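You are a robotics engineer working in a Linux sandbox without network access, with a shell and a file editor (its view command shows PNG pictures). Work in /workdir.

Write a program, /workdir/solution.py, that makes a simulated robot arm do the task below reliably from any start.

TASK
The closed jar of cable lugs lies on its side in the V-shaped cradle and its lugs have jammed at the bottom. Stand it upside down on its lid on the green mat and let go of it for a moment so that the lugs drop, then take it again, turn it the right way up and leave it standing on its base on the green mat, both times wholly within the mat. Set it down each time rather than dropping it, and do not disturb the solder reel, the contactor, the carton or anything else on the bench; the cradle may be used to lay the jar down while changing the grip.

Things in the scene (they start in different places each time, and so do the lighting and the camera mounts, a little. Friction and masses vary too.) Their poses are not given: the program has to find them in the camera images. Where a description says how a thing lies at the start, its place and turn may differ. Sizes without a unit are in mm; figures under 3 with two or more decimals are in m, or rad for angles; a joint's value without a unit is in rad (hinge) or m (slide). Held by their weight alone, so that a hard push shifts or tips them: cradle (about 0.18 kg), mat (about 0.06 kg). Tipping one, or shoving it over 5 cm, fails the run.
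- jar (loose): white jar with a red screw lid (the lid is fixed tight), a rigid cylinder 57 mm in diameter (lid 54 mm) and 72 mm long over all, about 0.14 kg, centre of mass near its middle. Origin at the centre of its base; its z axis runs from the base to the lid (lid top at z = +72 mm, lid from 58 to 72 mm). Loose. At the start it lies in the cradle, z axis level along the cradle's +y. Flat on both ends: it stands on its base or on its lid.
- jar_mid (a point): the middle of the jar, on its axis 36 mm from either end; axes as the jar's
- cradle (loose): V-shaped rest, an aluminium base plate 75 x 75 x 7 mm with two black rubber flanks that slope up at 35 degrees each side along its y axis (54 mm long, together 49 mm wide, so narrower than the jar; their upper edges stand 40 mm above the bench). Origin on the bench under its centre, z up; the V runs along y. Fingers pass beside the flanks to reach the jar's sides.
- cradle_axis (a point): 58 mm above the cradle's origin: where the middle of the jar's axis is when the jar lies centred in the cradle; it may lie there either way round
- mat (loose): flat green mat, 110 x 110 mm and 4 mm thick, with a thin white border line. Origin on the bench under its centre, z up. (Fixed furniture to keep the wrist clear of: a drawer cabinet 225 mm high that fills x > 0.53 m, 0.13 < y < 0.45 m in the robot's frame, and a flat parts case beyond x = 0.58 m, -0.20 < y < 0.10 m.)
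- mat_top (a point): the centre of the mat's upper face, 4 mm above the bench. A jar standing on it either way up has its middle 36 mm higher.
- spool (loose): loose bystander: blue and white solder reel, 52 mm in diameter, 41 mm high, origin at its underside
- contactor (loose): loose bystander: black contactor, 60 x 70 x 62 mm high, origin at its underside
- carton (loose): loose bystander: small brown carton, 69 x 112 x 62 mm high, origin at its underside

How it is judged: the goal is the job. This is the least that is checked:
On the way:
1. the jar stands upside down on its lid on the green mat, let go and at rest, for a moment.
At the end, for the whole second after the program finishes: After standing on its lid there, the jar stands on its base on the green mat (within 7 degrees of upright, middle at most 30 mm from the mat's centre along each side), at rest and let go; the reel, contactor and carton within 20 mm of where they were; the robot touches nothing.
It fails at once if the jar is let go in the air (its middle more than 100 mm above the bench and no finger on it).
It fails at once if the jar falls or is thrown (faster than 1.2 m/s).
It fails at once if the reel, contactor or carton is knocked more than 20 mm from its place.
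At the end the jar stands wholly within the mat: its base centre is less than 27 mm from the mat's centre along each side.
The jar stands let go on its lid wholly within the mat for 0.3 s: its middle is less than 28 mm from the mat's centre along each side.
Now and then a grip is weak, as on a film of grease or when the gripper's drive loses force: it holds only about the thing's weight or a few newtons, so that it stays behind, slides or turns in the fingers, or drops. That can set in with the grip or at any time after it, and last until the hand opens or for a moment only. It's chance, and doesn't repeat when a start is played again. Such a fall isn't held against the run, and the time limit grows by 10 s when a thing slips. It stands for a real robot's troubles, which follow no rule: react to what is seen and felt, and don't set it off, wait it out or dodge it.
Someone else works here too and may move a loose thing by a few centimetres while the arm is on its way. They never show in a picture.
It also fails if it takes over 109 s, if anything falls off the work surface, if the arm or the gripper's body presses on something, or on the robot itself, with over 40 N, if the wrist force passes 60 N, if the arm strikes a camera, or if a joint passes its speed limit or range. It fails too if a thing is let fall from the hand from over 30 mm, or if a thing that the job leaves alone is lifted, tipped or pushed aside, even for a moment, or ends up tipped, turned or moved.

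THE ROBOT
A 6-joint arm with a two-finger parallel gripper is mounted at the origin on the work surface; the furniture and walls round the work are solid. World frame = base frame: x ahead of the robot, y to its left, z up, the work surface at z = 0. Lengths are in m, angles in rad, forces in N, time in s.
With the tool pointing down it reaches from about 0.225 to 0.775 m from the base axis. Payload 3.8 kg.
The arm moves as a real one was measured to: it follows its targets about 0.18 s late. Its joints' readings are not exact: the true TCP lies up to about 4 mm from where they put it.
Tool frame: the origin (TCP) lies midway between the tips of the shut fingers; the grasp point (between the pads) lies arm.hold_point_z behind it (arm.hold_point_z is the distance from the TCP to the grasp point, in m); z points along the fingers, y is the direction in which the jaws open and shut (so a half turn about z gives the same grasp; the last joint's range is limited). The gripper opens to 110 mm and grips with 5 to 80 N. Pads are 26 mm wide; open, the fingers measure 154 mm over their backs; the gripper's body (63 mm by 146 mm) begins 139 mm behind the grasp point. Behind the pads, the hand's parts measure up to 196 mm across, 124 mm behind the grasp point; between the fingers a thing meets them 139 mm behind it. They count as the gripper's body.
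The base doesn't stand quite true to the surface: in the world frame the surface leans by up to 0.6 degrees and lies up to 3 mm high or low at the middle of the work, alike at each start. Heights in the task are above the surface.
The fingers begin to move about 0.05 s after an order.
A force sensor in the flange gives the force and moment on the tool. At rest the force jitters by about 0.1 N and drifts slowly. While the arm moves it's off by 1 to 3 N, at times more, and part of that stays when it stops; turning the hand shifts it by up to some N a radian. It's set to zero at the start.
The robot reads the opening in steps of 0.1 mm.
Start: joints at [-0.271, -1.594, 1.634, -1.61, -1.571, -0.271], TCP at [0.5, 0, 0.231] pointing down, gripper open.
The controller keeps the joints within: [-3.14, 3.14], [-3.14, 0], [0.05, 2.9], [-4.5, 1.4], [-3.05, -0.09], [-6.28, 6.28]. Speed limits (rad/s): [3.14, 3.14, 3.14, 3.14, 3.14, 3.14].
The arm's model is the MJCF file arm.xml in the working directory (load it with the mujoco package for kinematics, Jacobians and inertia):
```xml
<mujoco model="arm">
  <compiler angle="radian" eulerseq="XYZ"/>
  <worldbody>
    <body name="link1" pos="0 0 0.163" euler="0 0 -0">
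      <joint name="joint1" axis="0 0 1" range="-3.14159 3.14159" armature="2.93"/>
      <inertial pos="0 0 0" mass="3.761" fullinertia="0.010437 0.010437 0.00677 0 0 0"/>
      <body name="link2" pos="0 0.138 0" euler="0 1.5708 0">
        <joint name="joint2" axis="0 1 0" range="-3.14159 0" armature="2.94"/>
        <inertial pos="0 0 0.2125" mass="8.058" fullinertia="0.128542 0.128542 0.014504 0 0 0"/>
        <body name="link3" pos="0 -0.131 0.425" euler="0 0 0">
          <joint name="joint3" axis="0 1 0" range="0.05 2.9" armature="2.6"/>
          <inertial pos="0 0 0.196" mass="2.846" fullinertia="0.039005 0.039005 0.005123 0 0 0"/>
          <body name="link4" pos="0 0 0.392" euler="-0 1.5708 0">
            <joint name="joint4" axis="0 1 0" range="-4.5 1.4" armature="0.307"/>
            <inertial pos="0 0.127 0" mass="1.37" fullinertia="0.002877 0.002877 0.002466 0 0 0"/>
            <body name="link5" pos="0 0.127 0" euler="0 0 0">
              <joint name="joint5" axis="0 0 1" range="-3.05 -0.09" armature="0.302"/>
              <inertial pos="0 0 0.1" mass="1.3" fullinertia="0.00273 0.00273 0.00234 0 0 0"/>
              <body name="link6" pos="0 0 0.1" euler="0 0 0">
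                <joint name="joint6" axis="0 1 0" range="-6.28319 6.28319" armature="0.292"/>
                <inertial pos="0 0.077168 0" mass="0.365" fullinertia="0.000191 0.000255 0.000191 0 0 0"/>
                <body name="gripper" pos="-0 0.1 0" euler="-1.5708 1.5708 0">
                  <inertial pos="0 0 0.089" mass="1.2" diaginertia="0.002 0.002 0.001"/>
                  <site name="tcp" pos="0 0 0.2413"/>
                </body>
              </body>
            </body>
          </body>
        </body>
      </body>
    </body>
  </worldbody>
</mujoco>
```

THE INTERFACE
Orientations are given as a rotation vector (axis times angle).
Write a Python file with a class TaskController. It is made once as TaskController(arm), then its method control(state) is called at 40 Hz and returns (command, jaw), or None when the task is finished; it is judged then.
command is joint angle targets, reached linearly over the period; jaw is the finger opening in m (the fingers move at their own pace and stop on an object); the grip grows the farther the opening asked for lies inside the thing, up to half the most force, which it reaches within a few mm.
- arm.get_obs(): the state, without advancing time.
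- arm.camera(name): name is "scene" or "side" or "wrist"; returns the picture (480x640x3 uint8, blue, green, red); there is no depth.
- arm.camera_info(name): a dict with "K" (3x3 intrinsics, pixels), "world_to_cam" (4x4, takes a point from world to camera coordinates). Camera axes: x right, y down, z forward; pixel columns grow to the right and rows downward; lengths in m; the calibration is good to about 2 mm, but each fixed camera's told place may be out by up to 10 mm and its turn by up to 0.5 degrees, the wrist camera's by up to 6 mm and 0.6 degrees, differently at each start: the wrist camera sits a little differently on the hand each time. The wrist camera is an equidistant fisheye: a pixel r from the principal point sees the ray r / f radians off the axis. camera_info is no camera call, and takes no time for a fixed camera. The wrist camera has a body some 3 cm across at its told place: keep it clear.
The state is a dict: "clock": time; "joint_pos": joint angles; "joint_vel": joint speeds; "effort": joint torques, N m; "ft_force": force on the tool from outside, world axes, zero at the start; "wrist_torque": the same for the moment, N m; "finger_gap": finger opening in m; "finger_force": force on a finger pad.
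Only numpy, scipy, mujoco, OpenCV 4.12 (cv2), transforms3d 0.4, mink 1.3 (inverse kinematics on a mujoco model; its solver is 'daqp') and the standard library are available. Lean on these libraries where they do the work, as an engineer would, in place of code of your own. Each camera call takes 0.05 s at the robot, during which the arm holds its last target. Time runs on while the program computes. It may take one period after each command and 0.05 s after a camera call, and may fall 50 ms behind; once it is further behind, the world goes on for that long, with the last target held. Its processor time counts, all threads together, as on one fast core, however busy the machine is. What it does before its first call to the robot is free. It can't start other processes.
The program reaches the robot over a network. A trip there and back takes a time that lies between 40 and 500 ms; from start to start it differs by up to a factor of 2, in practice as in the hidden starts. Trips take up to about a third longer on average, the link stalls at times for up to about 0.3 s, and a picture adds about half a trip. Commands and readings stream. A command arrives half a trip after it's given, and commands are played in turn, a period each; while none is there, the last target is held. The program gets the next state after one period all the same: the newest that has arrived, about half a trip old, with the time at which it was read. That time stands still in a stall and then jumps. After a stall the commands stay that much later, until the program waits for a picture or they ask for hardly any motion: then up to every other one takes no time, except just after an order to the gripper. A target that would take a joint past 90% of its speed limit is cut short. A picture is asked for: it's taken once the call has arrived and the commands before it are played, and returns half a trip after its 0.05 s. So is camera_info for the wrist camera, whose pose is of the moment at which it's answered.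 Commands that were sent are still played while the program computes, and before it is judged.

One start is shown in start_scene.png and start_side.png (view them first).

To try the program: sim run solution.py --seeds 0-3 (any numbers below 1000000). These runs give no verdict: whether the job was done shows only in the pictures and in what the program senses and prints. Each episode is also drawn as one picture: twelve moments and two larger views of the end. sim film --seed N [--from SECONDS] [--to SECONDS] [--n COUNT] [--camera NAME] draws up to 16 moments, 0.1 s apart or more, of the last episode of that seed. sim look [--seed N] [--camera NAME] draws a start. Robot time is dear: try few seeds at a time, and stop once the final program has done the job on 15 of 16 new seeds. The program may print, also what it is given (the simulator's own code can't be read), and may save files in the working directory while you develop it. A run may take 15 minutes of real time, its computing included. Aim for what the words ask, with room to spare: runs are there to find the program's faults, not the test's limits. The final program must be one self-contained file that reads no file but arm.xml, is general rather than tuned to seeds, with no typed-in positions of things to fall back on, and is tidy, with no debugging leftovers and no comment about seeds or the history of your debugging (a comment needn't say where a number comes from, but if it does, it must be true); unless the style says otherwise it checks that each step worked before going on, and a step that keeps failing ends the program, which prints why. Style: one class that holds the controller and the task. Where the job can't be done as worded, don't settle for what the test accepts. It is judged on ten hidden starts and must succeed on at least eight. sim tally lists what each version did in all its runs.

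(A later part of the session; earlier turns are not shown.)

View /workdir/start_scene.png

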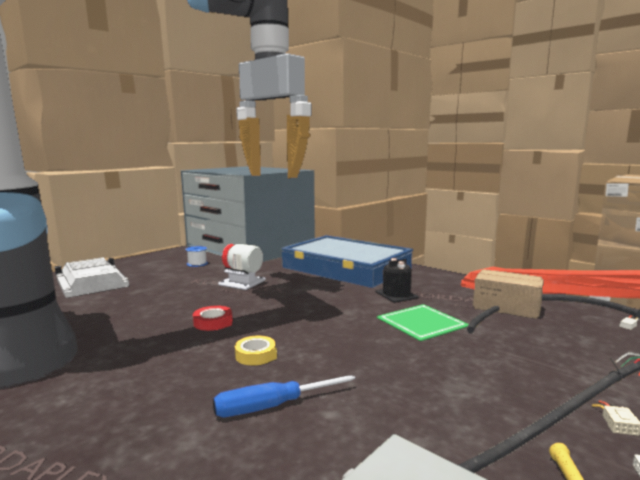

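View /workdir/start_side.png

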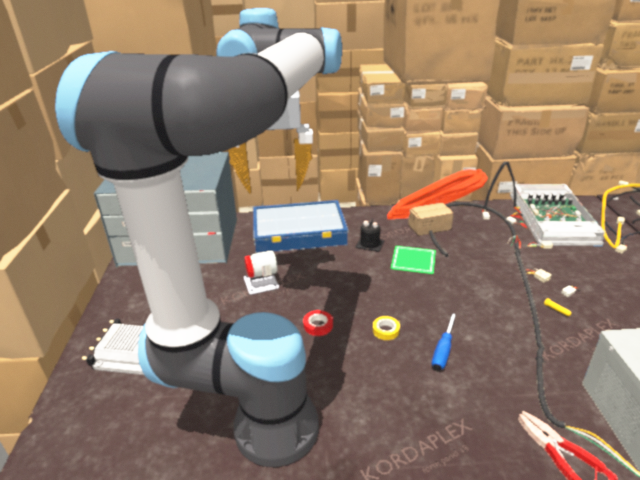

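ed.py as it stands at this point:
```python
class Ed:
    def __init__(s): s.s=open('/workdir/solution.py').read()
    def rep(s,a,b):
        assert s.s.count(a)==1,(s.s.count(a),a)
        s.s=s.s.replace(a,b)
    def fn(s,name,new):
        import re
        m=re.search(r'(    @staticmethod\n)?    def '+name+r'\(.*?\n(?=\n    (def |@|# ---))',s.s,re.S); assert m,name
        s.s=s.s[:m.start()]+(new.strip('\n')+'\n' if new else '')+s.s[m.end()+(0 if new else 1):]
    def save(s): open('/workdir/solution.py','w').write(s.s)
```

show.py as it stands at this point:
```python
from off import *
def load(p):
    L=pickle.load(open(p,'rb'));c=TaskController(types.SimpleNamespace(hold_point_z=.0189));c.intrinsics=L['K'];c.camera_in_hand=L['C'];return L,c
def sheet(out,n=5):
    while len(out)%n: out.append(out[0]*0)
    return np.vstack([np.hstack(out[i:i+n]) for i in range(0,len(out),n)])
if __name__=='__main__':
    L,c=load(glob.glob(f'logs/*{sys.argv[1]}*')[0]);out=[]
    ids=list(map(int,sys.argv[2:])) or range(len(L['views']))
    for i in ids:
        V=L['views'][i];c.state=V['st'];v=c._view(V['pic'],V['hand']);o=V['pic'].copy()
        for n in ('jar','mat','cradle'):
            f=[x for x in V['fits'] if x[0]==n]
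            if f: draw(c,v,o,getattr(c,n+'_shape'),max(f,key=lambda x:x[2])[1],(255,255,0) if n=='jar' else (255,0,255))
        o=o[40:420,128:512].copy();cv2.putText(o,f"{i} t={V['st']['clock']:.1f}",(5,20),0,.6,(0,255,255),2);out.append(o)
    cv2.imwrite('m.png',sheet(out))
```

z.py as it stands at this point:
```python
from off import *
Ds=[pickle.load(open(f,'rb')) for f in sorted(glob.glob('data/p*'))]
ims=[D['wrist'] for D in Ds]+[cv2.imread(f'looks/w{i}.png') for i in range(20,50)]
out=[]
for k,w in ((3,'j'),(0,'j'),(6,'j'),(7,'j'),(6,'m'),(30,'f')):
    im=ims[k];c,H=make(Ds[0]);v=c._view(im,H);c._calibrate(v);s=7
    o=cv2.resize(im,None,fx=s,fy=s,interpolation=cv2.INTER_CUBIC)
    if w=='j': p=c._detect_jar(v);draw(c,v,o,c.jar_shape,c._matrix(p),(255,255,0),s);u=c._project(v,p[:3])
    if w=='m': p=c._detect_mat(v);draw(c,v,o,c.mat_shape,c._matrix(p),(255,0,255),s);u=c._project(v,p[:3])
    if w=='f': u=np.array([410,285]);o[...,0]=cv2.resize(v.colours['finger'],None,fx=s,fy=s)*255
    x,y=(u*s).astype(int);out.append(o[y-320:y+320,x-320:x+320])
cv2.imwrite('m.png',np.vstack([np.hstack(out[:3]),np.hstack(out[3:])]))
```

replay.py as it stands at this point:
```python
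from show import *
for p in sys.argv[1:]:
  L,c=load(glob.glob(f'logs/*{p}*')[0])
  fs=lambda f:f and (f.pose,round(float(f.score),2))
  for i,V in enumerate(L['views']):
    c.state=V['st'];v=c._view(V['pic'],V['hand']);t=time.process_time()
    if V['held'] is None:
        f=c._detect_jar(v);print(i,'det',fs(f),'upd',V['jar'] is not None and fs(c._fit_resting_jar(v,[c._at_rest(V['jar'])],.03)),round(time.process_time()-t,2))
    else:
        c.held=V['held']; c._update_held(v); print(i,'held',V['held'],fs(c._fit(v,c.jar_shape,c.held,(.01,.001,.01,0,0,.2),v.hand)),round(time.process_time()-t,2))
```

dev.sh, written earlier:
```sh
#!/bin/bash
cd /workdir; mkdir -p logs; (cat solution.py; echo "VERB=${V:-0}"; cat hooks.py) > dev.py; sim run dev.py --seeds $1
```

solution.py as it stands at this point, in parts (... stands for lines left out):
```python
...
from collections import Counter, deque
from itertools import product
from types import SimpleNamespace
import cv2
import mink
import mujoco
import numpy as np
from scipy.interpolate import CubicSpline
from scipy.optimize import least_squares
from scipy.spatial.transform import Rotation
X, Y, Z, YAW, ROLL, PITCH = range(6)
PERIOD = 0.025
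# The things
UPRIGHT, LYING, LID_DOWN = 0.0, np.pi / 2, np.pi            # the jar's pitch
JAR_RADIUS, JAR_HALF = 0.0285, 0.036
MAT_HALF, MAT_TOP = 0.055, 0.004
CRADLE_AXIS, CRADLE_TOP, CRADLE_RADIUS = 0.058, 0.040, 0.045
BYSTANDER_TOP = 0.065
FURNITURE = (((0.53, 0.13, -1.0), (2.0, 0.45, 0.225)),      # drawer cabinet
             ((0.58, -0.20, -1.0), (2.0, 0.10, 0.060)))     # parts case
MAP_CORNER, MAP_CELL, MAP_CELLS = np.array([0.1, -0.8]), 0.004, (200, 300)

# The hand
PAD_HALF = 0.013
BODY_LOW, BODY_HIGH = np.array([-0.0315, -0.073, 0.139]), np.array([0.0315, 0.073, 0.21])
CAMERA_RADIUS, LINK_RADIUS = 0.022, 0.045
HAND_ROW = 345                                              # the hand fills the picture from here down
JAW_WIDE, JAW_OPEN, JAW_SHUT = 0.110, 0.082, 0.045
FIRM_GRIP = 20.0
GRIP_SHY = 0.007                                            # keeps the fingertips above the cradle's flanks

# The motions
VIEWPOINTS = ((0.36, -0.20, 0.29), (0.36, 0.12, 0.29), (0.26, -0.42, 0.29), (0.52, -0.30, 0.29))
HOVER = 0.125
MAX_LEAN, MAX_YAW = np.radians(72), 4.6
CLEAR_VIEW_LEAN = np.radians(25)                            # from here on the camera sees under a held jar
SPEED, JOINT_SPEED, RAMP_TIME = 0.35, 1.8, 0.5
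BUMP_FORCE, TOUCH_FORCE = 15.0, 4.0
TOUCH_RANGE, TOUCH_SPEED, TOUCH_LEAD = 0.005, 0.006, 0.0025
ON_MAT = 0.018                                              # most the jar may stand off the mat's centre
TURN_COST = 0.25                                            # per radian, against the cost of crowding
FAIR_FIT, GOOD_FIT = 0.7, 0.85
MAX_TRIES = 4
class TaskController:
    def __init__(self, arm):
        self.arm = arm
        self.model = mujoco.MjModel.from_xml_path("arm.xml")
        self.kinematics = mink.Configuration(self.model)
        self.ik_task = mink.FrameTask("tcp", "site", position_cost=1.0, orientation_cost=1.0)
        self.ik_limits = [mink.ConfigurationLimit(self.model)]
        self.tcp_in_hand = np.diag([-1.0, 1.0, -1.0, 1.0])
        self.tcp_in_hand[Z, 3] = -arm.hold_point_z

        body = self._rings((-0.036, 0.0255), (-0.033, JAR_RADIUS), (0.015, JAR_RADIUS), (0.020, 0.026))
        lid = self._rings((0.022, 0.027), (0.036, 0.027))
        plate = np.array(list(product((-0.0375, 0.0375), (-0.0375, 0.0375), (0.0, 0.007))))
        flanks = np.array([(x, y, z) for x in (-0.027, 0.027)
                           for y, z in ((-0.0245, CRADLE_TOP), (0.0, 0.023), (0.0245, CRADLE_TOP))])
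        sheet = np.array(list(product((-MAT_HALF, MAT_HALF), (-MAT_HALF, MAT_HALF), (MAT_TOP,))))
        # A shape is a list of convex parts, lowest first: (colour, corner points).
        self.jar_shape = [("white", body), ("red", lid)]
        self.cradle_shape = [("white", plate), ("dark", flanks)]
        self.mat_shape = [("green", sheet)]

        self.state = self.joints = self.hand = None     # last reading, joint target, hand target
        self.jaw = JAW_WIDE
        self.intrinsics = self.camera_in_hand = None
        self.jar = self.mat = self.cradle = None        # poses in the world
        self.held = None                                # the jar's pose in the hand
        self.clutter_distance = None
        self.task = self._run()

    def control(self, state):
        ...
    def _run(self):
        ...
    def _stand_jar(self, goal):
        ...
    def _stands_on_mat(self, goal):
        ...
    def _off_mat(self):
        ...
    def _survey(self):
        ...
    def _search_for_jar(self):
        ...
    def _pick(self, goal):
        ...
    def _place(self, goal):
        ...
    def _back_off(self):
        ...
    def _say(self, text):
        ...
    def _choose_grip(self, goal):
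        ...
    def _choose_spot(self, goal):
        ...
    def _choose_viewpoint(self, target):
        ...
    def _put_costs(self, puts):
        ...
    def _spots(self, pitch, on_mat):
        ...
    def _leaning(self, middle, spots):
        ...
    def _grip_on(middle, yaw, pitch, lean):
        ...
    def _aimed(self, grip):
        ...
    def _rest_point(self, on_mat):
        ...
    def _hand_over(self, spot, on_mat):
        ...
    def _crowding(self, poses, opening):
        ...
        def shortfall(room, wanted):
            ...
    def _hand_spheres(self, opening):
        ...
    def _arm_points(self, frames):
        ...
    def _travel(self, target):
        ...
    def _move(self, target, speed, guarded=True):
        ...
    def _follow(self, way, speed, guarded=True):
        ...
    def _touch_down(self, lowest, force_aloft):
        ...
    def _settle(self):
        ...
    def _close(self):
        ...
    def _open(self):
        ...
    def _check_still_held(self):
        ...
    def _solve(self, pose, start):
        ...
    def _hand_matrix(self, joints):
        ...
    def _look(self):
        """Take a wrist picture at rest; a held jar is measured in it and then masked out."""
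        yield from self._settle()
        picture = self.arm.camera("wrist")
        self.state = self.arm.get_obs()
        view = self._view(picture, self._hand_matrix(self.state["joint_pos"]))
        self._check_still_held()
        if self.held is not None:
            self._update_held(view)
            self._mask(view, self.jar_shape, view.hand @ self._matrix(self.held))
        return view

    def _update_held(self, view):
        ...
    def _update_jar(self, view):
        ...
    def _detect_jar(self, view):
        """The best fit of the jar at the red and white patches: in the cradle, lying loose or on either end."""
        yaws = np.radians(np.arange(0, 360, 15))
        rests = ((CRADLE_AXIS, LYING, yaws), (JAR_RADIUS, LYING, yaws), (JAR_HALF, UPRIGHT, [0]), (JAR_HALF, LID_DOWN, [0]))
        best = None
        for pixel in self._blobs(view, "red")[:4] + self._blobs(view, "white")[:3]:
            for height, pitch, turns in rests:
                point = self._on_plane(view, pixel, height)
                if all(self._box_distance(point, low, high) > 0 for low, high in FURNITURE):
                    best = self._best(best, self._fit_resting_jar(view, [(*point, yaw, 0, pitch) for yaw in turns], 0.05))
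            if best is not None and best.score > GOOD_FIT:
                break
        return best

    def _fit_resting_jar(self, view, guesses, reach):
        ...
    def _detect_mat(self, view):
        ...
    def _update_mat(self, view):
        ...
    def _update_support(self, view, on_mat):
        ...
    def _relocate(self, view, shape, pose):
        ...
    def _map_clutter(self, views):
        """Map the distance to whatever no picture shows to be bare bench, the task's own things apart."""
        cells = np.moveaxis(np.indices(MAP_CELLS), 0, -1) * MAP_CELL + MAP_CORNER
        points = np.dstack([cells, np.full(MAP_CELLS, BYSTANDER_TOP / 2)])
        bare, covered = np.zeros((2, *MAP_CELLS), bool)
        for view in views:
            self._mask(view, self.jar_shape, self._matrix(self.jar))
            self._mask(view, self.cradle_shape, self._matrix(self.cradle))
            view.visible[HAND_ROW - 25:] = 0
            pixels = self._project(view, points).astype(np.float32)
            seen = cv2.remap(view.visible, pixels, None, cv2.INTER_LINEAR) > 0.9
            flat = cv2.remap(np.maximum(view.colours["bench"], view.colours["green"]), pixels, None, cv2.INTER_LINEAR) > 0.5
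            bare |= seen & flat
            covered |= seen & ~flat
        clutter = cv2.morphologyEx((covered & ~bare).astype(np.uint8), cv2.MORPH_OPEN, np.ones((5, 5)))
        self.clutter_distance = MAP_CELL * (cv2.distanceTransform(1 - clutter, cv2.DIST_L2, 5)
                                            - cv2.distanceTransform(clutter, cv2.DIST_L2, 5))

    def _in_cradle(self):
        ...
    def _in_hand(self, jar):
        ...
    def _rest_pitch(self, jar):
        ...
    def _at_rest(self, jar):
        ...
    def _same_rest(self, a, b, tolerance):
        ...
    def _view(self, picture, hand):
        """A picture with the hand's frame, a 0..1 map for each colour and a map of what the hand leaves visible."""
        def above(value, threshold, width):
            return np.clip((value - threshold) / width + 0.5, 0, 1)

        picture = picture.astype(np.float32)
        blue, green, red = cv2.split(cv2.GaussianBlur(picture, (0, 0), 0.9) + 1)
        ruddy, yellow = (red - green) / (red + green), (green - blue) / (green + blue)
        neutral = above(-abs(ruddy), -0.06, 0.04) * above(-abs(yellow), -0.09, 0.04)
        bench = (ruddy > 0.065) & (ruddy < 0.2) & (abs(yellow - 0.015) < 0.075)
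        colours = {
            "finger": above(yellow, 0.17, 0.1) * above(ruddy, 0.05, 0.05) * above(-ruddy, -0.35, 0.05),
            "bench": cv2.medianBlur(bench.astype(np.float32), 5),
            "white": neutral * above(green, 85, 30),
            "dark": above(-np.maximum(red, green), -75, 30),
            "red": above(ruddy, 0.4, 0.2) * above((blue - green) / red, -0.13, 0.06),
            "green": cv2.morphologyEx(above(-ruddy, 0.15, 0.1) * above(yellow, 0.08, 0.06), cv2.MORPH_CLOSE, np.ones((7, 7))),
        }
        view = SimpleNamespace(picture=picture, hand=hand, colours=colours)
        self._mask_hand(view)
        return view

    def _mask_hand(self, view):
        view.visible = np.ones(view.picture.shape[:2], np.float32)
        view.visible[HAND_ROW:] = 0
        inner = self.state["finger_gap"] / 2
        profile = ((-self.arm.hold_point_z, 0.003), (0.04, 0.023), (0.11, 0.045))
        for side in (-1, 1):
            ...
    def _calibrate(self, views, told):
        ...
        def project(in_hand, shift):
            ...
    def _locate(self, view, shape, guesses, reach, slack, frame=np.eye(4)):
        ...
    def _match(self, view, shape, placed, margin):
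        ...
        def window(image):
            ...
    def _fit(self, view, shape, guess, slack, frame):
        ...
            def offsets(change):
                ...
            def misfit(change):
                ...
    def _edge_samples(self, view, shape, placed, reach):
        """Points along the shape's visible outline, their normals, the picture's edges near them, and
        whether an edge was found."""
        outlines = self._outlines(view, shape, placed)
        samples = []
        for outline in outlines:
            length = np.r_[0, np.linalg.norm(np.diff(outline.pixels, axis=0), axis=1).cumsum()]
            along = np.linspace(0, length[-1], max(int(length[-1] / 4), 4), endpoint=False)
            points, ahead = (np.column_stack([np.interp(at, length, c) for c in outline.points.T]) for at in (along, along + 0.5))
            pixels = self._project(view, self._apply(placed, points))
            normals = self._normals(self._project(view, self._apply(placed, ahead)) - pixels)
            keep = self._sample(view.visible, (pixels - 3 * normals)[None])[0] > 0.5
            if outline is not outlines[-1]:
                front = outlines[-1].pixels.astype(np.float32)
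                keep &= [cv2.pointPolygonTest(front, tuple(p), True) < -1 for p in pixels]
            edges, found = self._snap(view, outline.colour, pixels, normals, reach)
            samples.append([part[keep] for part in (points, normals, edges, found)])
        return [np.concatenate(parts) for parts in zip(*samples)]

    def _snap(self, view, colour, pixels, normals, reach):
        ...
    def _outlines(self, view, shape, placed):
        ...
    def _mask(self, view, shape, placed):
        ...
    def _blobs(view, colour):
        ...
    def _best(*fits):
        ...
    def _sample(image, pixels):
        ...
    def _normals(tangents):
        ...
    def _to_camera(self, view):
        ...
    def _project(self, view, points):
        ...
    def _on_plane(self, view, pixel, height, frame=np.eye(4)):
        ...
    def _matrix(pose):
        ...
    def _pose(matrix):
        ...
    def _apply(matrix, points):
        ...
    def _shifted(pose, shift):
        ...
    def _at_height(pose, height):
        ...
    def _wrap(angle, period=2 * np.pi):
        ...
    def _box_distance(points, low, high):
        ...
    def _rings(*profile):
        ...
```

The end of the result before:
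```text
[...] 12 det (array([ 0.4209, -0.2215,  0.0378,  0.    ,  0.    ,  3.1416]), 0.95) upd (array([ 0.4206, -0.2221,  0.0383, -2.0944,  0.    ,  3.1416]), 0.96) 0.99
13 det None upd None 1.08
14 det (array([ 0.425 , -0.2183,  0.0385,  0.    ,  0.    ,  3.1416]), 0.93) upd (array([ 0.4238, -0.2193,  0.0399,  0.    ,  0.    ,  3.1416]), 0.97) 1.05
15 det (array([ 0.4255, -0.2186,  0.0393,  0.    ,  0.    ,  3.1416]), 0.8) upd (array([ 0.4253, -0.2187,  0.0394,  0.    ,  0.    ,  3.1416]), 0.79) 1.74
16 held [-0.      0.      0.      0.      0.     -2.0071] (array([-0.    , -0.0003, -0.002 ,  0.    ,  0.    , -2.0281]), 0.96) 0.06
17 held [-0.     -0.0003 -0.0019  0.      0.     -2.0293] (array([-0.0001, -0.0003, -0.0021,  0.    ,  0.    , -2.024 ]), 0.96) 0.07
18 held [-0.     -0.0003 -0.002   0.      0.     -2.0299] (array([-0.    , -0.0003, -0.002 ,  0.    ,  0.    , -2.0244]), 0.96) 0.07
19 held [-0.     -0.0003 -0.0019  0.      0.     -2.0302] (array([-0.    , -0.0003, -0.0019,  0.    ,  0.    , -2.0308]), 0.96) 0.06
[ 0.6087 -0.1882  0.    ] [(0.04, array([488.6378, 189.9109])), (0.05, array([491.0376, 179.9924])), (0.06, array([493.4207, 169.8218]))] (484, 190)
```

```bash
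cd /workdir; python - <<'E'
from ed import Ed
e=Ed()
e.rep("(2.0, 0.10, 0.060)","(2.0, 0.10, 0.045)")
e.rep("0.7, 0.85","0.68, 0.8")
e.rep('''        bare, covered = np.zeros((2, *MAP_CELLS), bool)
''','''        bare = np.any([self._box_distance(points, low, high) == 0 for low, high in FURNITURE], axis=0)
        covered = np.zeros(MAP_CELLS, bool)
''')
e.rep("bare bench, the task's own things apart.","bare bench, furniture and the task's things apart.")
e.save()
E
V=1 ./dev.sh 0-1
```

```text
seed 0: ran (31.83 s, 1.55 s of it while the program computed)
  peaks (forces smoothed over 0.04 s; joint_speed as a share of its limit): {'wrist_N': 10.22, 'joint_speed': 0.56}
  printed:
    log 18593_1777
      2.4 s:   v1 jar [ 0.5213 -0.0327  0.0551  1.6398  0.      1.5708] 0.86
      2.4 s:   v1 jar [ 0.5274 -0.0203  0.03    1.6451  0.      1.5708] 0.8
      2.4 s:   v1 jar None None
      2.4 s:   v1 mat [ 0.4098 -0.2319 -0.0025  0.1815  0.      0.    ] 0.98
      2.4 s: grip [ 0.5213 -0.0327  0.0621] [ 94.   0. -35.] cost [2.0357]
      5.4 s:   v2 jar [ 0.5183 -0.0329  0.0541  1.6458  0.      1.5708] 0.84
      7.1 s:   v3 jar [ 0.5187 -0.0334  0.0555  1.6437  0.      1.5708] 0.86
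      9.0 s: put mat=True [ 0.4133 -0.2259  0.0375] [60.  0. 55.] cost [0.4607]
     11.2 s:   v4 jar [-0.0034  0.     -0.0028  0.      0.      2.3253] 0.92
     11.2 s:   v4 mat [ 0.4104 -0.2308  0.0003  0.1762  0.      0.    ] 0.98
     13.8 s: touch True dz 3.5 mm, took 0.9
     14.4 s:   v5 jar [-0.0038 -0.     -0.0057  0.      0.      2.3086] 0.91
     16.3 s:   v6 jar [ 0.4112 -0.2303  0.0384  1.0472  0.      3.1416] 0.88
     16.3 s:   v6 mat [ 0.41   -0.2307  0.0001  0.1768  0.      0.    ] 0.98
     16.3 s: the jar stands on its lid, 1 mm off the mat's centre
     16.3 s: grip [ 0.4062 -0.2352  0.0384] [ 45.   0. -60.] cost [0.5597]
     18.7 s:   v7 jar [ 0.4122 -0.2285  0.0386  1.0472  0.      3.1416] 0.94
     20.6 s:   v8 jar [ 0.4134 -0.2281  0.0386  1.0472  0.      3.1416] 0.91
     22.1 s: put mat=False [ 0.5187 -0.0333  0.0662] [274.   0.  30.] cost [1.3237]
     25.6 s:   v9 jar [ 0.0044 -0.0003 -0.0067  0.      0.     -2.1212] 0.93
     25.6 s:   v9 cradle None None
     25.6 s: cannot make out the cradle; trying again
     26.1 s: put mat=False [ 0.519  -0.0331  0.066 ] [274.   0.  32.] cost [1.3626]
     27.5 s:   v10 jar [ 0.0044 -0.0003 -0.0067  0.      0.     -2.1203] 0.92
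     27.5 s:   v10 cradle None None
     27.5 s: cannot make out the cradle; trying again
     28.0 s: put mat=False [ 0.519  -0.0331  0.066 ] [274.   0.  31.] cost [1.3638]
     28.9 s:   v11 jar [ 0.0044 -0.0003 -0.0067  0.      0.     -2.1217] 0.93
     28.9 s:   v11 cradle None None
     28.9 s: cannot make out the cradle; trying again
     29.5 s: put mat=False [ 0.519  -0.0331  0.066 ] [274.   0.  32.] cost [1.3637]
     30.4 s:   v12 jar [ 0.0044 -0.0003 -0.0067  0.      0.     -2.1211] 0.93
     30.4 s:   v12 cradle None None
     30.4 s: giving up: cannot make out the cradle
    cpu 2.6
seed 1: ran (40.04 s, 5.67 s of it while the program computed)
  peaks (forces smoothed over 0.04 s; joint_speed as a share of its limit): {'wrist_N': 9.57, 'joint_speed': 0.57}
  printed:
    log 18594_1778
      2.6 s:   v1 jar [ 0.5697 -0.3266  0.0548  2.0764  0.      1.5708] 0.79
      2.6 s:   v1 jar [ 0.5768 -0.3316  0.0322  2.0837  0.      1.5708] 0.73
      2.6 s:   v1 jar None None
      2.6 s:   v1 jar None None
      2.6 s:   v1 jar None None
      2.6 s:   v1 jar None None
      2.6 s:   v1 jar None None
      2.6 s:   v1 jar None None
      2.6 s:   v1 jar [ 0.5697 -0.3266  0.0547  2.077   0.      1.5708] 0.78
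      2.6 s:   v1 jar [ 0.5768 -0.3317  0.0323  2.0841  0.      1.5708] 0.74
      2.6 s:   v1 jar None None
      2.6 s:   v1 mat [ 0.504   0.0523 -0.0018  1.4936  0.      0.    ] 0.97
      2.6 s: grip [ 0.5697 -0.3266  0.0618] [119.   0. -25.] cost [0.0952]
      7.2 s:   v2 jar [ 0.5728 -0.3274  0.0645  2.0842  0.      1.5708] 0.77
      7.2 s:   v2 jar [ 0.5728 -0.3274  0.0649  2.0851  0.      1.5708] 0.79
      7.2 s:   v2 jar None None
      7.2 s:   v2 jar None None
      7.2 s:   v2 jar None None
      7.2 s:   v2 jar [ 0.5728 -0.3274  0.0649  2.0847  0.      1.5708] 0.79
      7.2 s:   v2 jar None None
      7.2 s:   v2 jar None None
      7.2 s:   v2 jar None None
      7.2 s:   v2 jar None None
      7.2 s:   v2 jar None None
     10.4 s:   v3 jar None None
     10.4 s:   v3 jar [ 0.5717 -0.3256  0.0602  2.0888  0.      1.5708] 0.73
     10.4 s:   v3 jar None None
     10.4 s:   v3 jar [ 0.5735 -0.3313  0.0456  0.      0.      3.1416] 0.69
     10.4 s:   v3 jar None None
     10.4 s:   v3 jar [ 0.5707 -0.3239  0.0612  2.0841  0.      1.5708] 0.7
     10.4 s:   v3 jar None None
     10.4 s:   v3 jar None None
     13.6 s: put mat=True [0.5005 0.0462 0.0382] [240.   0.  65.] cost [0.8564]
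     16.8 s:   v4 jar [-0.0044  0.0002 -0.0141  0.      0.      2.1319] 0.81
     16.8 s:   v4 mat [ 0.5008  0.052  -0.001   1.4914  0.      0.    ] 0.9
     19.6 s: touch True dz 3.0 mm, took 1.1
     20.4 s:   v5 jar [-0.0045  0.0002 -0.0141  0.      0.      2.1573] 0.8
     20.4 s:   v5 jar None None
     22.8 s:   v6 jar [0.4997 0.0489 0.0385 1.0472 0.     3.1416] 0.85
     22.8 s:   v6 mat [ 0.5015  0.0521 -0.0014  1.4892  0.      0.    ] 0.96
     22.8 s: the jar stands on its lid, 3 mm off the mat's centre
     22.8 s: grip [0.5058 0.0454 0.0385] [150.   0. -30.] cost [0.4586]
     25.9 s:   v7 jar [0.4985 0.0463 0.0381 1.0472 0.     3.1416] 0.86
     28.0 s:   v8 jar [0.4981 0.047  0.0382 1.0472 0.     3.1416] 0.92
     29.5 s: put mat=False [ 0.5718 -0.3258  0.0657] [120.   0.  60.] cost [0.5483]
     32.3 s:   v9 jar [ 0.008   0.     -0.0053  0.      0.     -2.6118] 0.87
     32.3 s:   v9 cradle None None
     32.3 s: cannot make out the cradle; trying again
     32.8 s: put mat=False [ 0.5715 -0.3251  0.0676] [120.   0.  60.] cost [0.5419]
     35.7 s:   v10 jar [ 0.008   0.     -0.0052  0.      0.     -2.6126] 0.88
     35.7 s:   v10 cradle None None
     35.7 s: cannot make out the cradle; trying again
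     36.3 s: put mat=False [ 0.5715 -0.3252  0.0675] [120.   0.  60.] cost [0.5427]
     37.2 s:   v11 jar [ 0.008   0.0001 -0.0051  0.      0.     -2.6134] 0.87
     37.2 s:   v11 cradle None None
     37.2 s: cannot make out the cradle; trying again
     37.7 s: put mat=False [ 0.5716 -0.3253  0.0675] [120.   0.  60.] cost [0.5435]
     38.6 s:   v12 jar [ 0.008   0.     -0.0051  0.      0.     -2.6142] 0.88
     38.6 s:   v12 cradle None None
     38.6 s: giving up: cannot make out the cradle
    cpu 9.3
seed 0 drawn, picture: /workdir/pics/film_11_0.png
seed 1 drawn, picture: /workdir/pics/film_11_1.png
2 run
```

```bash
cd /workdir; cat > z.py <<'E'
from show import *
out=[]
for p,ids in (('1777',(2,3,4,5,9)),('1778',(1,2,3,4,9))):
  L,c=load(glob.glob(f'logs/*{p}*')[0])
  for i in ids:
    V=L['views'][i];c.state=V['st'];v=c._view(V['pic'],V['hand']);s=3
    o=cv2.resize(V['pic'],None,fx=s,fy=s,interpolation=cv2.INTER_CUBIC)
    M=max([x for x in V['fits'] if x[0]=='jar'],key=lambda x:x[2])[1]
    if i==9: M=c._matrix(V['cradle']);draw(c,v,o,c.cradle_shape,M,(255,0,255),s)
    else:
        draw(c,v,o,c.jar_shape,M,(255,255,0),s)
        P,N,E,F=c._edge_samples(v,c.jar_shape,M,2)
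        for e in E[F]: cv2.circle(o,tuple(((e+.5)*s).astype(int)),2,(0,255,0),-1)
    x,y=(c._project(v,M[:3,3])*s).astype(int);x=np.clip(x,240,1680);y=np.clip(y,300,1100);out.append(o[y-300:y+300,x-240:x+240])
    if i==9: out.append(cv2.resize(np.dstack([v.colours['white'],v.visible*.3,v.colours['dark']])*255,None,fx=s,fy=s).astype(np.uint8)[y-300:y+300,x-240:x+240])
cv2.imwrite('m.png',sheet(out,4))
E
python z.py
```

View /workdir/m.png

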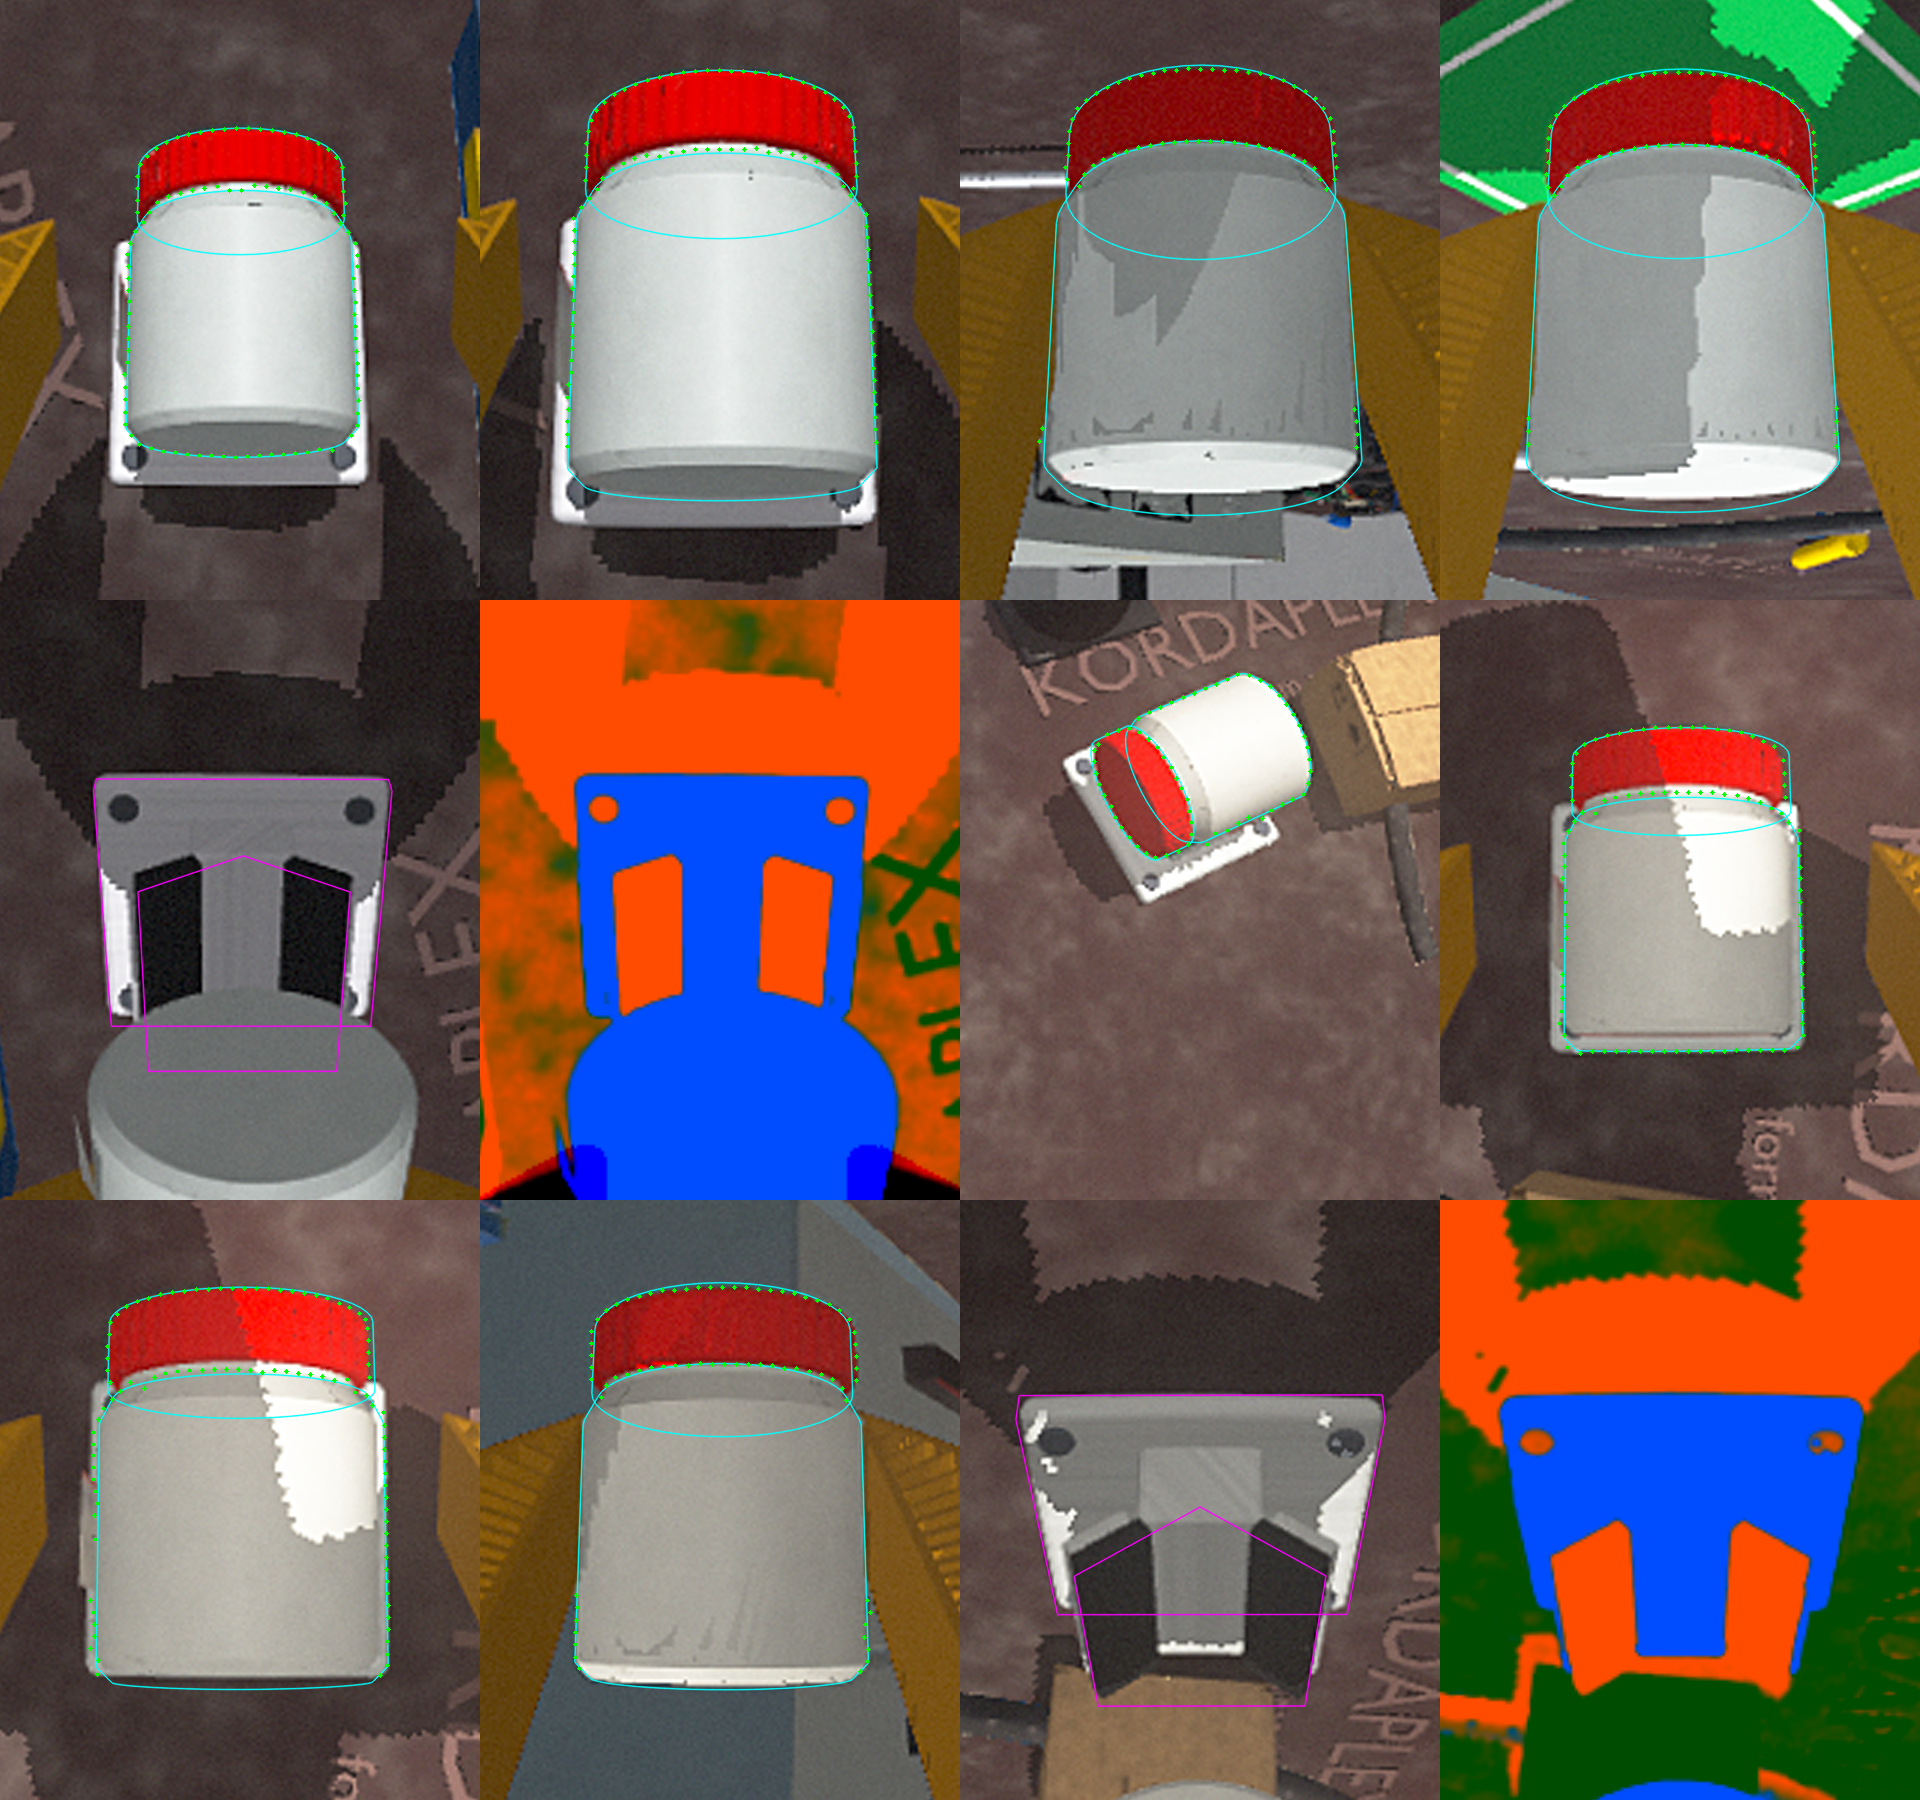

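```bash
cd /workdir; export OMP_NUM_THREADS=1 OPENBLAS_NUM_THREADS=1; cat > z.py <<'E'
from show import *
# body edge row: predicted against seen
Ds=[pickle.load(open(f,'rb')) for f in sorted(glob.glob('data/p*'))]
for D in Ds:
    c,H=make(D);v=c._view(D['wrist'],H);c._calibrate([v],c.camera_in_hand[:3,3].copy())
    col=cv2.blur(v.colours['bench'],(41,1))[:,300]
    print(np.nonzero(col>.5)[0].max(),c._project(v,c._apply(H,np.array([.0315,0,.139]))).round(1))
items=[]
for p,ids in (('1777',(2,3,4,5,6,7,8,9)),('1778',(1,4,5,6,7,8,9)),('18328',(0,2,4,16))):
  L,c=load(glob.glob(f'logs/*{p}*')[0])
  for i in ids:
    V=L['views'][i];c.state=V['st'];v=c._view(V['pic'],V['hand'])
    if V['held'] is not None:
        v.visible[:]=1;v.visible[362:]=0;pose=L['views'][4 if i<6 else i]['held'].copy();fr=v.hand;sl=np.array((.01,.002,.01,0.01,0,.1))
    else:
        pose=c._detect_jar(v).pose;fr=np.eye(4);sl=np.array((.01,.01,.01,.1*(pose[5]<2),0,0))
    items.append([c,v,pose,fr,sl,(p,i)])
def shape(x):
    rb,hb,R,zs,rn,zl,rl,rt,zt=x/1000
    return [('white',c._rings((-.036,rb),(hb,R),(zs,R),(zl,rn))),('red',c._rings((zl,rl),(zt,rl),(.036,rt)))]
x=np.array([25.5,-33,28.2,16,25.5,23,26.7,26,35.])
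for it in range(6):
    S=shape(x);data=[]
    for I in items:
        c,v,pose,fr,sl,n=I
        f=c._fit(v,S,pose,sl,fr)
        if f is None: print('none',n);continue
        I[2]=f.pose
        if it==5: print(n,pose,f.pose,round(f.score,2))
        ne=[]
        P,N,E,F=c._edge_samples(v,S,fr@c._matrix(f.pose),3)
        data.append((c,v,fr@c._matrix(f.pose),E[F]))
    def res(y):
        r=[]
        for c,v,M,E in data:
            O=c._outlines(v,shape(y),M);a,b=[o.pixels.astype(np.float32) for o in O]
            for e in E:
                da,db=cv2.pointPolygonTest(a,tuple(e),True),cv2.pointPolygonTest(b,tuple(e),True)
                r.append(db if db>0 or abs(db)<abs(da) else da)
        return np.r_[r,(y-x)*1.5]
    x=least_squares(res,x,loss='cauchy',f_scale=.7,diff_step=3e-3,max_nfev=6).x;print(x)
E
python z.py
```

```text
405 [337.7 369.6]
401 [310.7 365.3]
396 [331.7 358.9]
408 [339.1 371.2]
365 [339.9 328. ]
404 [342.7 367.4]
371 [332.2 336.1]
393 [325.4 359.3]
[ 25.3544 -32.7771  28.3301  14.9968  23.7975  22.8907  26.9237  26.1712  34.4362]
[ 25.2901 -32.6635  28.4194  14.8602  23.876   22.6462  26.9943  26.1971  34.223 ]
[ 25.3086 -32.6116  28.4752  14.7863  23.9355  22.552   27.0328  26.1636  34.1373]
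[ 25.3421 -32.5954  28.5139  14.764   23.9719  22.5055  27.0423  26.1324  34.1258]
[ 25.3951 -32.6033  28.5398  14.7502  23.9956  22.4765  27.0461  26.1134  34.1539]
('1777', 2) [ 0.5183 -0.033   0.0549  1.6473  0.      1.5708] [ 0.5183 -0.033   0.0548  1.6465  0.      1.5708] 0.88
('1777', 3) [ 0.5176 -0.0376  0.065   1.6433  0.      1.5708] [ 0.5176 -0.0375  0.0648  1.643   0.      1.5708] 0.83
('1777', 4) [-0.0037 -0.0002 -0.0066  0.0031  0.      2.1785] [-0.0037 -0.0002 -0.0067  0.0031  0.      2.1798] 0.95
('1777', 5) [-0.0036 -0.0002 -0.0061  0.0035  0.      2.1863] [-0.0036 -0.0002 -0.0061  0.003   0.      2.1871] 0.94
('1777', 6) [ 0.4115 -0.2296  0.0388  0.      0.      3.1416] [ 0.4115 -0.2297  0.0388  0.      0.      3.1416] 0.9
('1777', 7) [ 0.412  -0.2286  0.0391  0.      0.      3.1416] [ 0.4122 -0.2285  0.0388  0.      0.      3.1416] 0.95
('1777', 8) [ 0.4127 -0.2287  0.0394  0.      0.      3.1416] [ 0.4128 -0.2286  0.0393  0.      0.      3.1416] 0.92
('1777', 9) [ 0.0045 -0.0002 -0.0062 -0.0133  0.     -2.0918] [ 0.0044 -0.0002 -0.0064 -0.0136  0.     -2.0898] 0.93
('1778', 1) [ 0.5706 -0.3274  0.0523  2.0794  0.      1.5708] [ 0.5705 -0.3274  0.0523  2.0786  0.      1.5708] 0.81
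('1778', 4) [-0.0038  0.0002 -0.0136 -0.0075  0.      2.0109] [-0.0038  0.0001 -0.0136 -0.0075  0.      2.0106] 0.93
('1778', 5) [-0.0038  0.0001 -0.0131 -0.0056  0.      2.0319] [-0.0038  0.0001 -0.0131 -0.0057  0.      2.0311] 0.92
('1778', 6) [0.4993 0.0482 0.0388 0.     0.     3.1416] [0.4993 0.0483 0.0387 0.     0.     3.1416] 0.89
('1778', 7) [0.4985 0.0463 0.0384 0.     0.     3.1416] [0.4984 0.0463 0.0382 0.     0.     3.1416] 0.87
('1778', 8) [0.498  0.047  0.0386 0.     0.     3.1416] [0.498  0.047  0.0384 0.     0.     3.1416] 0.93
('1778', 9) [ 0.0081  0.0001 -0.0052 -0.0064  0.     -2.607 ] [ 0.008   0.0001 -0.0053 -0.0069  0.     -2.6071] 0.89
('18328', 0) [ 0.5186 -0.0322  0.0545  1.6375  0.      1.5708] [ 0.5188 -0.0321  0.0547  1.6401  0.      1.5708] 0.86
('18328', 2) [ 0.5188 -0.033   0.0526  1.6365  0.      1.5708] [ 0.5188 -0.033   0.0525  1.6366  0.      1.5708] 0.89
('18328', 4) [ 0.5179 -0.0334  0.0556  1.6381  0.      1.5708] [ 0.5178 -0.0334  0.0555  1.6379  0.      1.5708] 0.93
('18328', 16) [ 0.0001 -0.0002 -0.0014 -0.0129  0.     -2.0041] [ 0.0001 -0.0002 -0.0015 -0.0132  0.     -2.0023] 0.95
[ 25.4503 -32.6243  28.5591  14.7365  24.0135  22.4546  27.0505  26.1042  34.1568]
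```

```bash
cd /workdir; export OMP_NUM_THREADS=1 OPENBLAS_NUM_THREADS=1; python - <<'E'
from ed import Ed
e=Ed()
a=e.s.index("        body = self._rings");b=e.s.index("        sheet =")
e.s=e.s[:a]+'''        body = self._rings((-JAR_HALF, 0.0255), (-0.0326, JAR_RADIUS), (0.0148, JAR_RADIUS), (0.0225, 0.024))
        lid = self._rings((0.0225, 0.027), (0.034, 0.027), (JAR_HALF, 0.026))
        plate = np.array(list(product((-0.0375, 0.0375), (-0.0375, 0.0375), (0.0, 0.007))))
        flank = np.array([(x, y, z) for x in (-0.027, 0.027)
                          for y, z in ((0.009, 0.0295), (0.0245, 0.0404), (0.0258, 0.038), (0.011, 0.027))])
'''+e.s[b:]
e.rep('("dark", flanks)]','("dark", flank), ("dark", flank * (1, -1, 1))]')
e.rep("HAND_ROW = 345                                              # the hand fills the picture from here down\n","")
e.rep("            view.visible[HAND_ROW - 25:] = 0\n","")
e.rep('''        view = SimpleNamespace(picture=picture, hand=hand, colours=colours)
        self._mask_hand(view)
        return view
''','''        view = SimpleNamespace(picture=picture, hand=hand, colours=colours)
        self._mask_hand(view, fingers=self.held is None)
        return view
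''')
e.rep('''            self._update_held(view)
''','''            self._update_held(view)
            self._mask_hand(view)
''')
e.fn('_mask_hand','''
    def _mask_hand(self, view, fingers=True):
        view.visible = np.ones(view.picture.shape[:2], np.float32)
        brim = self._project(view, self._apply(view.hand, np.linspace((0.026, 0.1, 0.139), (0.026, -0.1, 0.139), 15)))
        height, width = view.visible.shape
        cv2.fillPoly(view.visible, [np.vstack([brim, (width, height), (0, height)]).astype(np.int32)], 0)
        inner = self.state["finger_gap"] / 2
        profile = ((-self.arm.hold_point_z, 0.003, PAD_HALF), (0.04, 0.023, PAD_HALF), (0.105, 0.045, 0.016), (0.139, 0.045, 0.016))
        for side in (-1, 1) if fingers else ():
            corners = [(x, side * (inner + back), z) for z, thickness, half_width in profile
                       for back in (0.0, thickness) for x in (-half_width, half_width)]
            self._mask(view, [("finger", np.array(corners))], view.hand)
''')
e.rep('''        for outline in outlines:
            length =''','''        for index, outline in enumerate(outlines):
            length =''')
e.rep('''            if outline is not outlines[-1]:
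                front = outlines[-1].pixels.astype(np.float32)
                keep &= [cv2.pointPolygonTest(front, tuple(p), True) < -1 for p in pixels]
''','''            for front in outlines[index + 1:]:
                polygon = front.pixels.astype(np.float32)
                keep &= [cv2.pointPolygonTest(polygon, tuple(p), True) < -1 for p in pixels]
''')
e.rep('''        for pixel in self._blobs(view, "red")[:4] + self._blobs(view, "white")[:3]:
            for height, pitch, turns in rests:
''','''        patches = ([(pixel, rests) for pixel in self._blobs(view, "red")[:4]]
                   + [(pixel, rests[-1:]) for pixel in self._blobs(view, "white")[:4]])
        for pixel, likely in patches:
            for height, pitch, turns in likely:
''')
e.save()
E
cat > replay.py <<'E'
from show import *
for p in sys.argv[1:]:
  L,c=load(glob.glob(f'logs/*{p}*')[0])
  fs=lambda f:f and f'{f.pose} {f.score:.2f}'
  for i,V in enumerate(L['views']):
    c.state=V['st'];c.held=V['held'];v=c._view(V['pic'],V['hand']);t=time.process_time()
    if V['held'] is None:
        f=c._detect_jar(v);print(i,'det',fs(f),'upd',V['jar'] is not None and fs(c._fit_resting_jar(v,[c._at_rest(V['jar'])],.03)),round(time.process_time()-t,2))
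    else:
        c._update_held(v); print(i,'held',fs(c._fit(v,c.jar_shape,c.held,(.01,.001,.01,0,0,.2),v.hand)),round(time.process_time()-t,2),end=' ')
        c._mask_hand(v);c._mask(v,c.jar_shape,v.hand@c._matrix(c.held))
        for n in ('mat','cradle'):
            if np.linalg.norm(V[n][:2]-v.hand[:2,3])<.12:
                print(n,V[n][:4],fs(c._locate(v,getattr(c,n+'_shape'),[V[n]+(0,0,0,t,0,0) for t in (-.17,0,.17)],.07,(0.02, 0.02, 0.003, 0.2, 0.0, 0.0))),end='')
        print()
E
python replay.py 1777 1778
```

```text
0 det [ 0.5188 -0.0321  0.0556  1.6393  0.      1.5708] 0.85 upd False 1.39
1 det [ 0.5211 -0.033   0.0557  1.6392  0.      1.5708] 0.87 upd False 1.38
2 det [ 0.5183 -0.0331  0.0552  1.6463  0.      1.5708] 0.88 upd [ 0.5183 -0.033   0.055   1.6471  0.      1.5708] 0.89 0.66
3 det [ 0.5187 -0.0328  0.0553  1.644   0.      1.5708] 0.96 upd [ 0.5187 -0.0327  0.0552  1.6441  0.      1.5708] 0.96 0.6
4 held [-0.0036 -0.0002 -0.0064  0.      0.      2.1756] 0.95 0.1 mat [ 0.4098 -0.2319 -0.0025  0.1815] [ 0.4104 -0.2308  0.0003  0.1762  0.      0.    ] 0.98
5 held [-0.0035 -0.0001 -0.0059  0.      0.      2.1835] 0.94 0.13 mat [ 0.4104 -0.2308  0.0003  0.1762] [ 0.4105 -0.2295  0.0006  0.1771  0.      0.    ] 0.97
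6 det [ 0.4115 -0.2297  0.0387  0.      0.      3.1416] 0.90 upd [ 0.4116 -0.2294  0.0389  1.0472  0.      3.1416] 0.90 0.8
7 det [ 0.412  -0.2285  0.039   0.      0.      3.1416] 0.89 upd [ 0.4119 -0.2286  0.0391  1.0472  0.      3.1416] 0.89 1.36
8 det [ 0.4128 -0.2286  0.0393  0.      0.      3.1416] 0.91 upd [ 0.4127 -0.2287  0.0393  1.0472  0.      3.1416] 0.91 1.13
9 held [ 0.0044 -0.0002 -0.0063  0.      0.     -2.0885] 0.92 0.11 cradle [ 0.5187 -0.0334  0.      1.6437] [ 0.5191 -0.0326 -0.0036  1.6341  0.      0.    ] 0.79
10 held [ 0.0044 -0.0002 -0.0062  0.      0.     -2.0918] 0.92 0.13 cradle [ 0.5187 -0.0334  0.      1.6437] [ 0.5191 -0.0325 -0.0038  1.6366  0.      0.    ] 0.77
11 held [ 0.0044 -0.0002 -0.0062  0.      0.     -2.0906] 0.93 0.11 cradle [ 0.5187 -0.0334  0.      1.6437] [ 0.5191 -0.0325 -0.0037  1.6366  0.      0.    ] 0.76
12 held [ 0.0044 -0.0002 -0.0062  0.      0.     -2.0916] 0.92 0.12 cradle [ 0.5187 -0.0334  0.      1.6437] [ 0.5191 -0.0325 -0.0038  1.6365  0.      0.    ] 0.76
0 det [ 0.5676 -0.3244  0.0544  2.0837  0.      1.5708] 0.81 upd False 0.81
1 det [ 0.5695 -0.3265  0.0553  2.0788  0.      1.5708] 0.81 upd False 0.92
2 det [ 0.5727 -0.3274  0.0659  2.0807  0.      1.5708] 0.86 upd [ 0.5727 -0.3273  0.0655  2.081   0.      1.5708] 0.86 0.65
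3 det [ 0.5701 -0.3246  0.0552  2.0827  0.      1.5708] 0.86 upd [ 0.5717 -0.3258  0.0617  2.0848  0.      1.5708] 0.75 0.47
4 held [-0.0038  0.0001 -0.0134  0.      0.      2.0124] 0.94 0.12 mat [ 0.504   0.0523 -0.0018  1.4936] [ 0.5008  0.052  -0.001   1.4914  0.      0.    ] 0.90
5 held [-0.004   0.0001 -0.0127  0.      0.      2.0601] 0.93 0.1 mat [ 0.5008  0.052  -0.001   1.4914] [ 0.5003  0.0498 -0.0007  1.4857  0.      0.    ] 0.90
6 det [0.4995 0.0487 0.0384 0.     0.     3.1416] 0.89 upd [0.4992 0.0481 0.0388 1.0472 0.     3.1416] 0.89 0.64
7 det [0.4984 0.0464 0.038  0.     0.     3.1416] 0.86 upd [0.4985 0.0463 0.0385 1.0472 0.     3.1416] 0.85 1.25
8 det [0.498  0.047  0.0386 0.     0.     3.1416] 0.93 upd [0.4981 0.0469 0.0387 1.0472 0.     3.1416] 0.93 0.92
9 held [ 0.0081  0.     -0.0051  0.      0.     -2.6086] 0.90 0.14 cradle [ 0.5717 -0.3256  0.      2.0888] [ 0.5739 -0.3295 -0.0033  2.0814  0.      0.    ] 0.72
10 held [ 0.0081  0.     -0.0051  0.      0.     -2.6092] 0.91 0.07 cradle [ 0.5717 -0.3256  0.      2.0888] [ 0.5739 -0.3294 -0.0034  2.0831  0.      0.    ] 0.70
11 held [ 0.0081  0.     -0.0051  0.      0.     -2.6079] 0.90 0.14 cradle [ 0.5717 -0.3256  0.      2.0888] [ 0.5739 -0.3295 -0.0034  2.0835  0.      0.    ] 0.70
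12 held [ 0.0081  0.     -0.0051  0.      0.     -2.6088] 0.91 0.15 cradle [ 0.5717 -0.3256  0.      2.0888] [ 0.5739 -0.3294 -0.0033  2.0821  0.      0.    ] 0.71
```

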